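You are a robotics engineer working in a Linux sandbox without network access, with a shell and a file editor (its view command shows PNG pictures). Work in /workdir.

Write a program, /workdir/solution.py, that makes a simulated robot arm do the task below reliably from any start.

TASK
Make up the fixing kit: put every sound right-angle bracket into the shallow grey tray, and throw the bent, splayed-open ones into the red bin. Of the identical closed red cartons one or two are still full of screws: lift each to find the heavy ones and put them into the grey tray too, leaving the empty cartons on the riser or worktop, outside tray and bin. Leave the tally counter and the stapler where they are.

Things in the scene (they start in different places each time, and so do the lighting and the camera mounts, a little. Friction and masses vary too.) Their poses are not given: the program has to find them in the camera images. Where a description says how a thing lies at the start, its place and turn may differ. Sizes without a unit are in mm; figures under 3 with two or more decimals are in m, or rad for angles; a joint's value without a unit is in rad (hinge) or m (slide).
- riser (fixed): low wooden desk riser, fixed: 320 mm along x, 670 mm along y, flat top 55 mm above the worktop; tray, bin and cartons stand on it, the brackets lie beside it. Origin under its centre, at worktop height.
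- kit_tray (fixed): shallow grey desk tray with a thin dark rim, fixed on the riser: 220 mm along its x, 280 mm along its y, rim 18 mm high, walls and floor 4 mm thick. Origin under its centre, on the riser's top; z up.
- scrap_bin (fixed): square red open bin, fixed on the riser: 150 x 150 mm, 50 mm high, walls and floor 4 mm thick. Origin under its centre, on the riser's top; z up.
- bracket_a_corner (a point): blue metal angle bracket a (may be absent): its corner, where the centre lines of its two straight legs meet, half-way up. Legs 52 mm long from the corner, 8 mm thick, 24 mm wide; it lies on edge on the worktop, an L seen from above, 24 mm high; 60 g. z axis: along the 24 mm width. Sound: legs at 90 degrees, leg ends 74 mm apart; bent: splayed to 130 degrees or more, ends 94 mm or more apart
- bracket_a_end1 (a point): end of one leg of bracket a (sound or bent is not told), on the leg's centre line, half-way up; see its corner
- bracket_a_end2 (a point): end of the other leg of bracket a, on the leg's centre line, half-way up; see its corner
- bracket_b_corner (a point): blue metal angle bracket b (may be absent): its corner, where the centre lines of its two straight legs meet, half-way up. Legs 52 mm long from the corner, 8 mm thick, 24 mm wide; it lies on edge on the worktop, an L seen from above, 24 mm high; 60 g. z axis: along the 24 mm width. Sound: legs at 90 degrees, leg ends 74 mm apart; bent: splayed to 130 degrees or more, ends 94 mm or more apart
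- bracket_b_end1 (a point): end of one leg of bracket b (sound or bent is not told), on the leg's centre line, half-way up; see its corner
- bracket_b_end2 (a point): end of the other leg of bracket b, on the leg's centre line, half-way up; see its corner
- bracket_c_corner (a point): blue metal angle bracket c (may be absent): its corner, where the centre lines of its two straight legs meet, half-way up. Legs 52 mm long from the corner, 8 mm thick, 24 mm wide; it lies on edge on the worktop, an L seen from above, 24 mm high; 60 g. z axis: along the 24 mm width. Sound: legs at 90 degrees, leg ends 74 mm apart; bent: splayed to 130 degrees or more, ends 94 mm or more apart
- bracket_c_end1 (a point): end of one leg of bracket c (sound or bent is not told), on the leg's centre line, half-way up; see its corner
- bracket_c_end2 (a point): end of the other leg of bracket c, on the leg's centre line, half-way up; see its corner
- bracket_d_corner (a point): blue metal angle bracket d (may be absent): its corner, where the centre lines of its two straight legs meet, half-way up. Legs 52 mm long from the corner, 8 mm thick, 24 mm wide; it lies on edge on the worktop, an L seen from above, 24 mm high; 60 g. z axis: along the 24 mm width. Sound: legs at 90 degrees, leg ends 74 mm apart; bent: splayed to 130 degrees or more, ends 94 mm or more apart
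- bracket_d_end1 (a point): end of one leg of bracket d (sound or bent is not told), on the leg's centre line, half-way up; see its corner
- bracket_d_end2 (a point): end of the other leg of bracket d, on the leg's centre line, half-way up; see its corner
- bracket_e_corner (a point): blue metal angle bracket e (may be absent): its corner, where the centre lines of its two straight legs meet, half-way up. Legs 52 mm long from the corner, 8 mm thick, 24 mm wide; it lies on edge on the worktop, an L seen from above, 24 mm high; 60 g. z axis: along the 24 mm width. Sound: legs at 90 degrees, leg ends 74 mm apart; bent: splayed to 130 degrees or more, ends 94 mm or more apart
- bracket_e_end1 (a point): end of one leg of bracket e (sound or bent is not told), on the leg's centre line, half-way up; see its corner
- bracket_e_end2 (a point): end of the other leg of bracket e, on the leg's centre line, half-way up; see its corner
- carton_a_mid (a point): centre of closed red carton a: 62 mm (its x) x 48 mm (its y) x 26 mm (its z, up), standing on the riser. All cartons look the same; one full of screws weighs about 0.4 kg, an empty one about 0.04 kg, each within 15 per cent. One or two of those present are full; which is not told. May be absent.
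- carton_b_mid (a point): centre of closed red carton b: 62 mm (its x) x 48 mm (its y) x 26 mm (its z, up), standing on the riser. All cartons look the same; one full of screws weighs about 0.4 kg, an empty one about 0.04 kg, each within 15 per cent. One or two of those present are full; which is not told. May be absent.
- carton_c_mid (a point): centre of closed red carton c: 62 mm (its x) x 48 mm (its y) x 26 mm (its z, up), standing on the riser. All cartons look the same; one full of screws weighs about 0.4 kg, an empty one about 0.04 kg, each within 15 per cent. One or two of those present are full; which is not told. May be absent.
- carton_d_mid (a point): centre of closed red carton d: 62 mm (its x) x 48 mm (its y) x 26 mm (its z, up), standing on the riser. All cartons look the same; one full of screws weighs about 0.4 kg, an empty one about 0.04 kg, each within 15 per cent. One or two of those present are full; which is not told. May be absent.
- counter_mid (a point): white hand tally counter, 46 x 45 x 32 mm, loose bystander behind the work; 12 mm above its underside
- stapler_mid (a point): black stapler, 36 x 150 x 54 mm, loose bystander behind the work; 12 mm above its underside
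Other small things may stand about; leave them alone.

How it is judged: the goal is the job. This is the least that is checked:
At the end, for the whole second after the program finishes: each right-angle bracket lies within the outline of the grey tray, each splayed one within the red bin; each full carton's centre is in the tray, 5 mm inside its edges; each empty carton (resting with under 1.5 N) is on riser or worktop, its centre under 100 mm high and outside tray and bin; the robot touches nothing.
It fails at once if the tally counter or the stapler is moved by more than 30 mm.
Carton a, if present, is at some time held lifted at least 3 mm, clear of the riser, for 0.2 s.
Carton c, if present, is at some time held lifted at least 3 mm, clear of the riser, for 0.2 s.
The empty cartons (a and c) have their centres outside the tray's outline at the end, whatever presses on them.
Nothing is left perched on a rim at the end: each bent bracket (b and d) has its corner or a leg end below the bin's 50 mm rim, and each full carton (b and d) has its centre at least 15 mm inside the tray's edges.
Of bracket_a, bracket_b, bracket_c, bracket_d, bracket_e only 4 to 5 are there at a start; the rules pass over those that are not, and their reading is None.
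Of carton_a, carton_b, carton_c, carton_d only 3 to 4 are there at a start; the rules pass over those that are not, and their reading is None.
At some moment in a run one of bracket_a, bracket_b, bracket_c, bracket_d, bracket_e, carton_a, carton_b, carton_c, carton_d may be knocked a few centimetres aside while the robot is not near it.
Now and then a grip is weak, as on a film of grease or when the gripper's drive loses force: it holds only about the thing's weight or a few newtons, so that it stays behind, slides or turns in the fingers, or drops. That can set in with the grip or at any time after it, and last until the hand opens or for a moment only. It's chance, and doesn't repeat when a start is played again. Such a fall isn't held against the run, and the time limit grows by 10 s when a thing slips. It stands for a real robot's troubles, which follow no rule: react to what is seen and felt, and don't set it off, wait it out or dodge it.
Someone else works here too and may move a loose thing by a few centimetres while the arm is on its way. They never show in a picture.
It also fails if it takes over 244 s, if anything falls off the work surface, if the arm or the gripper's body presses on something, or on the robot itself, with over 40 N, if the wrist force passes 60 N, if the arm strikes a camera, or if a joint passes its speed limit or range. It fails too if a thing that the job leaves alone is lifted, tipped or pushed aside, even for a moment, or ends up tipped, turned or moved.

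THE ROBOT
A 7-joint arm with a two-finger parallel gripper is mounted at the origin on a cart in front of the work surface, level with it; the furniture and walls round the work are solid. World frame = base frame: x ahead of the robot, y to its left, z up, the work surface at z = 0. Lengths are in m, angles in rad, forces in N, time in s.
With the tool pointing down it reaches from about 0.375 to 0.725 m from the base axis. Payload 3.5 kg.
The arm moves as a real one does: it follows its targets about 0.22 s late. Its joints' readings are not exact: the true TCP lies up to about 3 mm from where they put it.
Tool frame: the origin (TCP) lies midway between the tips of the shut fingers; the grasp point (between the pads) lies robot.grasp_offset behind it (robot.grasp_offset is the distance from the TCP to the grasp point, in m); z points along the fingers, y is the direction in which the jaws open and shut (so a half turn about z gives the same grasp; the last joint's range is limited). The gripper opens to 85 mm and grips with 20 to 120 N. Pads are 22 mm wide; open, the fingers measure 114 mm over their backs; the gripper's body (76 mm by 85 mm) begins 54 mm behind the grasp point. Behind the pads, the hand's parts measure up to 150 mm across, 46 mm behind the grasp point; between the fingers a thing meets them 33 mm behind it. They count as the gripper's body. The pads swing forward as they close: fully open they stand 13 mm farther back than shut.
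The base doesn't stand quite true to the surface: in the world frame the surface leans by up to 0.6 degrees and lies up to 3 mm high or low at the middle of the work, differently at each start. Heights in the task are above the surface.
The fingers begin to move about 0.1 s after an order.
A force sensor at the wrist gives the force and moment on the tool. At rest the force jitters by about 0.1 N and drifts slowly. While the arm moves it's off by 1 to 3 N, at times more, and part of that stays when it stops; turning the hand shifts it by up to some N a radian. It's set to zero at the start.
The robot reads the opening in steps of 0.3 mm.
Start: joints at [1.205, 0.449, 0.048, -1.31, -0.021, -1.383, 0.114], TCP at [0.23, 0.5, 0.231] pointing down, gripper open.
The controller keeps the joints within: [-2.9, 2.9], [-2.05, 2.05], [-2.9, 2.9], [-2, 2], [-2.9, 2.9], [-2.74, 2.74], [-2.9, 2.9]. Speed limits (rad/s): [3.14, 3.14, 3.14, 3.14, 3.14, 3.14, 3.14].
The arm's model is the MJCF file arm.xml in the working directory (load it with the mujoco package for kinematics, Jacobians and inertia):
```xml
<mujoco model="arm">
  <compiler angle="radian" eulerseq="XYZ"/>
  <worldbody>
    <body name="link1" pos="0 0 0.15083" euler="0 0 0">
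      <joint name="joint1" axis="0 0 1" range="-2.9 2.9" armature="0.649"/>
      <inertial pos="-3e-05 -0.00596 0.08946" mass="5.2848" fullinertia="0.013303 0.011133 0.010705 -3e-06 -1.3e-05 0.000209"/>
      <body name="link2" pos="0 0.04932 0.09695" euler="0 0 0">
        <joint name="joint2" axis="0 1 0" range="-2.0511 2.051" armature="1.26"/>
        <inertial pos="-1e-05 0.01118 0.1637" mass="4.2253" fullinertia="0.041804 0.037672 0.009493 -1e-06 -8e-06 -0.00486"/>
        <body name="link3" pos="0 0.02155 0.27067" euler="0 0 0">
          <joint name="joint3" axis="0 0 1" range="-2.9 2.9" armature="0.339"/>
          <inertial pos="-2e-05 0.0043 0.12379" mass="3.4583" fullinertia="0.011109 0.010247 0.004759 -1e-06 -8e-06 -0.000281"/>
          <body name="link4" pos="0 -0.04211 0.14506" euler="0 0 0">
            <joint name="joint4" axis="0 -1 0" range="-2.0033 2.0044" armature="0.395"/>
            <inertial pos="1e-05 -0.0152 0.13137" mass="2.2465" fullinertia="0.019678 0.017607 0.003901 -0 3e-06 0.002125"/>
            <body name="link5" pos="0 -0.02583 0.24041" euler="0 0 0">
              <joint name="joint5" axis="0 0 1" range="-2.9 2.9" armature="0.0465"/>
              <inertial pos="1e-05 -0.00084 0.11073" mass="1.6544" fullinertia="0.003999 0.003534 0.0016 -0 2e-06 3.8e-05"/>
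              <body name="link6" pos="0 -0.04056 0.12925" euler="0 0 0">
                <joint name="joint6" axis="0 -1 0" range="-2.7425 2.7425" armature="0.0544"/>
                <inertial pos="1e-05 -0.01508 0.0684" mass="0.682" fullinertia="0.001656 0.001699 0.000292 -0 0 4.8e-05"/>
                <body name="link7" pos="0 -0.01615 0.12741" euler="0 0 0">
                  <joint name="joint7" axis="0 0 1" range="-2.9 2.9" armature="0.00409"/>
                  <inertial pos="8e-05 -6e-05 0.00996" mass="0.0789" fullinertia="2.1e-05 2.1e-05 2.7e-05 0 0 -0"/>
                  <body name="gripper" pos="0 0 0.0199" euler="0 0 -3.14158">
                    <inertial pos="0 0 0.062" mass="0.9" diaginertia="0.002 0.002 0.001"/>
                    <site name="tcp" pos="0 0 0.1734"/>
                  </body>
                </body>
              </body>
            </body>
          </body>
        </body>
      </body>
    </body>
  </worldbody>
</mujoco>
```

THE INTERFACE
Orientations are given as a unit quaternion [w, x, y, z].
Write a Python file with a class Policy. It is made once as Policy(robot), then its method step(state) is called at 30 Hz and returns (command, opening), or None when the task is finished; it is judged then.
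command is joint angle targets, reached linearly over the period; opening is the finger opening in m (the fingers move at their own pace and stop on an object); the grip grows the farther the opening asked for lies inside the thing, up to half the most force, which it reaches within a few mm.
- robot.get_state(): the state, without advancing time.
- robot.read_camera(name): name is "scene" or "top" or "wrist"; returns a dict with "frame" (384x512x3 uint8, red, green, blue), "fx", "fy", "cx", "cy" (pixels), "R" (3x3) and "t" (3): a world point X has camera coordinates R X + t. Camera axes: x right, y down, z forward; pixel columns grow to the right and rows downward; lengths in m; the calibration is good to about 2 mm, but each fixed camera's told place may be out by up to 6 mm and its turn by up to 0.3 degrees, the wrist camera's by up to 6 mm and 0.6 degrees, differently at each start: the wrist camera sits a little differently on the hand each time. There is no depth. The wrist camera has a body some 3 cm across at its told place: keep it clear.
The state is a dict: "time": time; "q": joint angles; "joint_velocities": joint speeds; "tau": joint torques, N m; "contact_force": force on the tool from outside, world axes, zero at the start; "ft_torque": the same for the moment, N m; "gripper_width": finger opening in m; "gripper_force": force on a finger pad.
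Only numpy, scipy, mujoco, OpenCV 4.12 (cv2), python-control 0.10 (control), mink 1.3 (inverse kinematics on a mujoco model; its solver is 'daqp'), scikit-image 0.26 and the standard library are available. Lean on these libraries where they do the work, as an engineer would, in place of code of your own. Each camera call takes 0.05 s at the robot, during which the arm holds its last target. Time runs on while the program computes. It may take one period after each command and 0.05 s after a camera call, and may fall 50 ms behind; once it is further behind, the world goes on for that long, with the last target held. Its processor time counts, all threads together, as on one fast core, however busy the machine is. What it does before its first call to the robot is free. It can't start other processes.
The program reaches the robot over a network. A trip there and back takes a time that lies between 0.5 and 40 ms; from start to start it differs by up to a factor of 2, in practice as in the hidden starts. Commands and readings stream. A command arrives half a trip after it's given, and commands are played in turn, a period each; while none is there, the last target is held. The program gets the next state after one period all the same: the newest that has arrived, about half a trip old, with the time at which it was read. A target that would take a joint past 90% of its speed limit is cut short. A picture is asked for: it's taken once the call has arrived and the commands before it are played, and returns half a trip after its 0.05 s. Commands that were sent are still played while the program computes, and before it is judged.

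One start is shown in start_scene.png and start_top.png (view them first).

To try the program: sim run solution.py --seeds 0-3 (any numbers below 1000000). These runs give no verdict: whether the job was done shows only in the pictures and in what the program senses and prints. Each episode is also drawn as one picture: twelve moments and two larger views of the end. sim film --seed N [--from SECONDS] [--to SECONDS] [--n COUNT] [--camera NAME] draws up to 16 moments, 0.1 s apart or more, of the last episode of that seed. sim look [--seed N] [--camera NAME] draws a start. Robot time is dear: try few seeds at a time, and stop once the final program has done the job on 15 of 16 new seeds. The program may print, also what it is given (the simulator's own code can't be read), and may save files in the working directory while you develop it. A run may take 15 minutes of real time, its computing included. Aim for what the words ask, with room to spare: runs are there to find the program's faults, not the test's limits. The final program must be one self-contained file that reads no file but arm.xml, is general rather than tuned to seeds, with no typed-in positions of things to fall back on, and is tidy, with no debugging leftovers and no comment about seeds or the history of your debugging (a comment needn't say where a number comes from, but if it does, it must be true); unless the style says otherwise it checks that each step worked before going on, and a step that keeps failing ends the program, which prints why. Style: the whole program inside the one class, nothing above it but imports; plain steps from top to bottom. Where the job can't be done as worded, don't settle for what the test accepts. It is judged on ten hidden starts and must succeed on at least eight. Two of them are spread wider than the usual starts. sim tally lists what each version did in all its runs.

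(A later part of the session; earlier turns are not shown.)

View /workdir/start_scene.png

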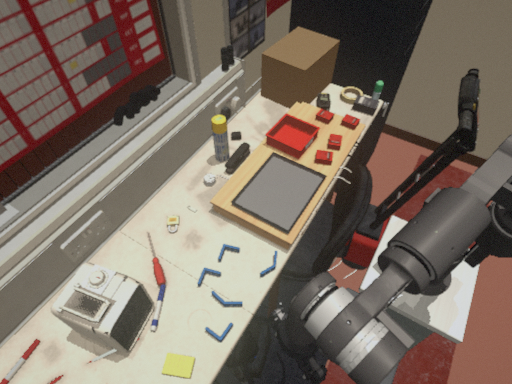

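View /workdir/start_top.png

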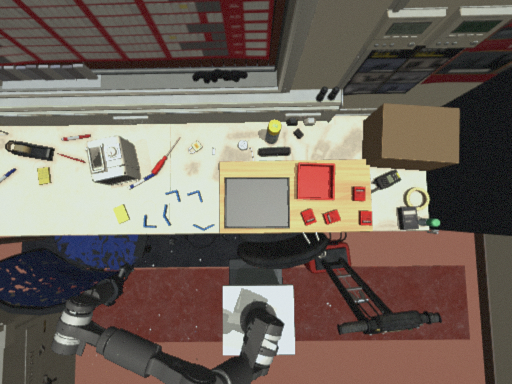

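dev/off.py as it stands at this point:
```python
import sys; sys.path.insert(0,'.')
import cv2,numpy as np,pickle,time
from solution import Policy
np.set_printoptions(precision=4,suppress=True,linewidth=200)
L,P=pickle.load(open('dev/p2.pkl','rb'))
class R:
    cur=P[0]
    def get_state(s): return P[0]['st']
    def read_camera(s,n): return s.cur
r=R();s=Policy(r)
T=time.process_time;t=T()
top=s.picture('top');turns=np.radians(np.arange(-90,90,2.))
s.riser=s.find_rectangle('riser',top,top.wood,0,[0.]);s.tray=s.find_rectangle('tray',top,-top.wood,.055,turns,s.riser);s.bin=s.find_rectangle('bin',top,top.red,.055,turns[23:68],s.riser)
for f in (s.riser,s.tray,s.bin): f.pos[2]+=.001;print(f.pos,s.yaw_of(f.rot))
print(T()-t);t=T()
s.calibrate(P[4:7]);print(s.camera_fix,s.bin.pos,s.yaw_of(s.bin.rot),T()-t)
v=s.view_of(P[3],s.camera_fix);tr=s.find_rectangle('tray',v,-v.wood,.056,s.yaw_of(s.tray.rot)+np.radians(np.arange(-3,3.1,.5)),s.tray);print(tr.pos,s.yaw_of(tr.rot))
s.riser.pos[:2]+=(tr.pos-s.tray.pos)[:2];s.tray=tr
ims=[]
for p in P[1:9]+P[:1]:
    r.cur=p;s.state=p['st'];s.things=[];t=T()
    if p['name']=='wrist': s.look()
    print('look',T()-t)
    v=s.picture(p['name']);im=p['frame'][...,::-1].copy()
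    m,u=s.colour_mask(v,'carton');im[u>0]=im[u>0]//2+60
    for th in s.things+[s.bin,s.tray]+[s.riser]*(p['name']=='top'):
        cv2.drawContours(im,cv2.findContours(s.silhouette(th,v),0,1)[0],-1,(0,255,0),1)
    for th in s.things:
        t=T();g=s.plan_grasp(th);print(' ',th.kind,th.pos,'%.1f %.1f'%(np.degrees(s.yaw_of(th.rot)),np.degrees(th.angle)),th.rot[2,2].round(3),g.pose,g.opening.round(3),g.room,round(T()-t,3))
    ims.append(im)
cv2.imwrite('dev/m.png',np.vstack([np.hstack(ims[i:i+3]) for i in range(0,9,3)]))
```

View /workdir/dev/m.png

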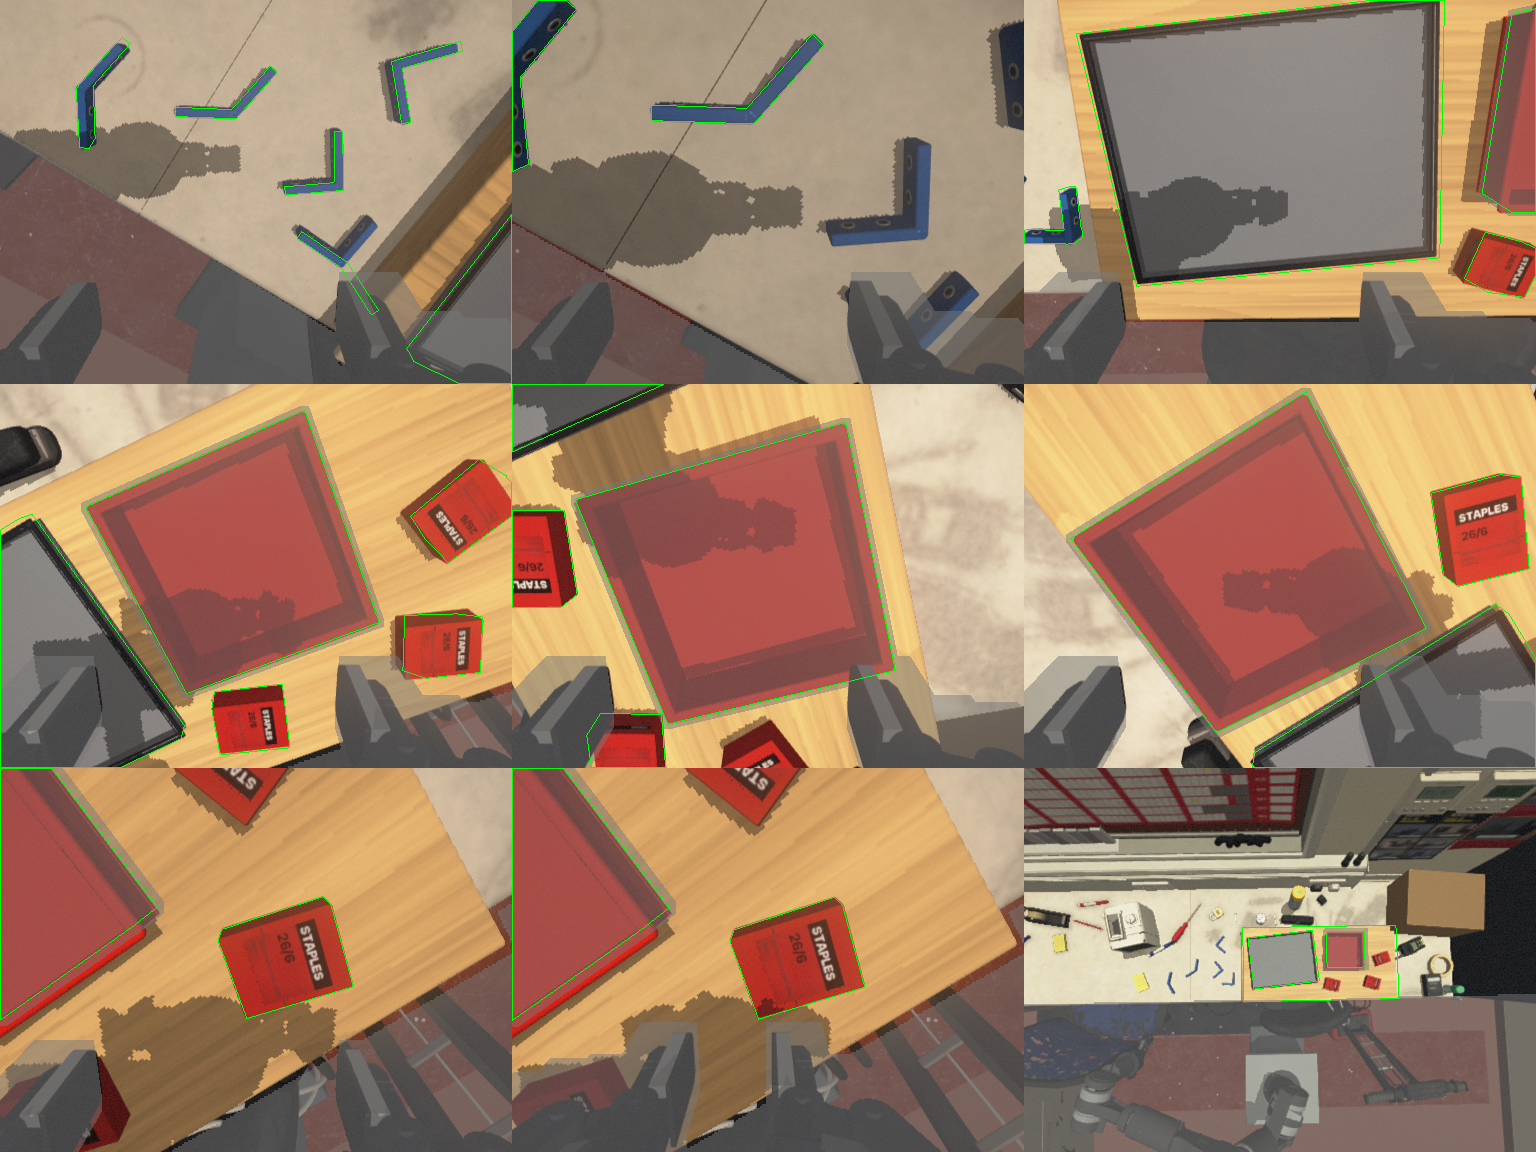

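```bash
cd /workdir; cat > dev/bund.py <<'E'
exec(open('dev/off.py').read().split("s.calibrate")[0])
from scipy.optimize import least_squares
shots=P[3:9]
views=[s.view_of(p,np.zeros(6)) for p in shots]
edges=[s.edge_points(v.masks['carton'],v.hidden) for v in views]
def box(c,yaw,size): return c+(s.CUBE*np.array(size)/2)@s.turn_z(yaw).T
def od(boxes,view,pts):
    s.corners=lambda t:np.array(boxes); return s.outline_distance(None,view,pts)
def model(x):
    cam=x[:6];b=x[6:13];c=x[13:]
    B=[box(np.r_[b[:2],.081],b[2],(b[5],b[5],.05)),box(np.r_[b[:2],.106+b[6]-b[4]/2],b[2],(b[3],b[3],b[4]))]
    for i in range(3): B.append(box(np.r_[c[3+3*i:5+3*i],.056+c[2]/2],c[5+3*i],c[:3]))
    return B
x=np.r_[np.zeros(6),.6,-.272,0,.156,.005,.15,0,.062,.048,.026,.457,-.223,1.3,.462,-.39,1.29,.565,-.435,1.95];x0=x.copy()
sp=np.r_[[.004]*3,[.006]*3,1,1,1,.01,.005,.01,.002,.01,.01,.01,[1]*9]
def mis(x,E): return [od(model(x),s.camera_of(p,x[:6]),e) for p,e in zip(shots,E)]
for gate in (25,10,4,3):
    E=[e[abs(d)<gate] for e,d in zip(edges,mis(x,edges))]
    x=least_squares(lambda x:np.r_[.5*s.soften(np.hstack(mis(x,E)),gate/5),(x-x0)/sp],x,x_scale=sp.clip(0,.01)).x
print(x[:6],x[6:13],x[13:16],x[16:],[(len(d),d.std().round(2)) for d in mis(x,E)],sep='\n')
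ims=[]
for p,v in zip(shots,views):
    im=p['frame'][...,::-1].copy();c=s.camera_of(p,x[:6]);c.hidden=v.hidden
    cv2.drawContours(im,cv2.findContours(s.draw(c,model(x)),0,1)[0],-1,(0,255,0),1);ims.append(im)
z=[cv2.resize(P[i]['frame'][y:y+96,x:x+128,::-1],None,fx=4,fy=4,interpolation=0) for i,x,y in ((7,70,110),(2,300,150),(2,200,30))]
ims+=z
cv2.imwrite('dev/m.png',np.vstack([np.hstack(ims[i:i+3]) for i in range(0,9,3)]))
E
python dev/bund.py
```

View /workdir/dev/m.png

```text
[ 0.542  -0.162   0.0285] 0.0
[ 0.56  -0.001  0.065] 0.10471975511965978
[ 0.594 -0.263  0.081] -0.03490658503988659
0.5346312020000001
[-0.0054  0.003  -0.0001 -0.0051  0.0011 -0.0085]
[ 0.6    -0.2723 -0.0139  0.1577  0.0012  0.15   -0.0029]
[0.0612 0.0465 0.0253]
[ 0.4584 -0.2197  1.292   0.4641 -0.3925  1.273   0.5662 -0.437   1.8814]
[(207, np.float64(0.68)), (699, np.float64(0.56)), (684, np.float64(0.41)), (580, np.float64(0.62)), (481, np.float64(0.51)), (469, np.float64(0.54))]
```

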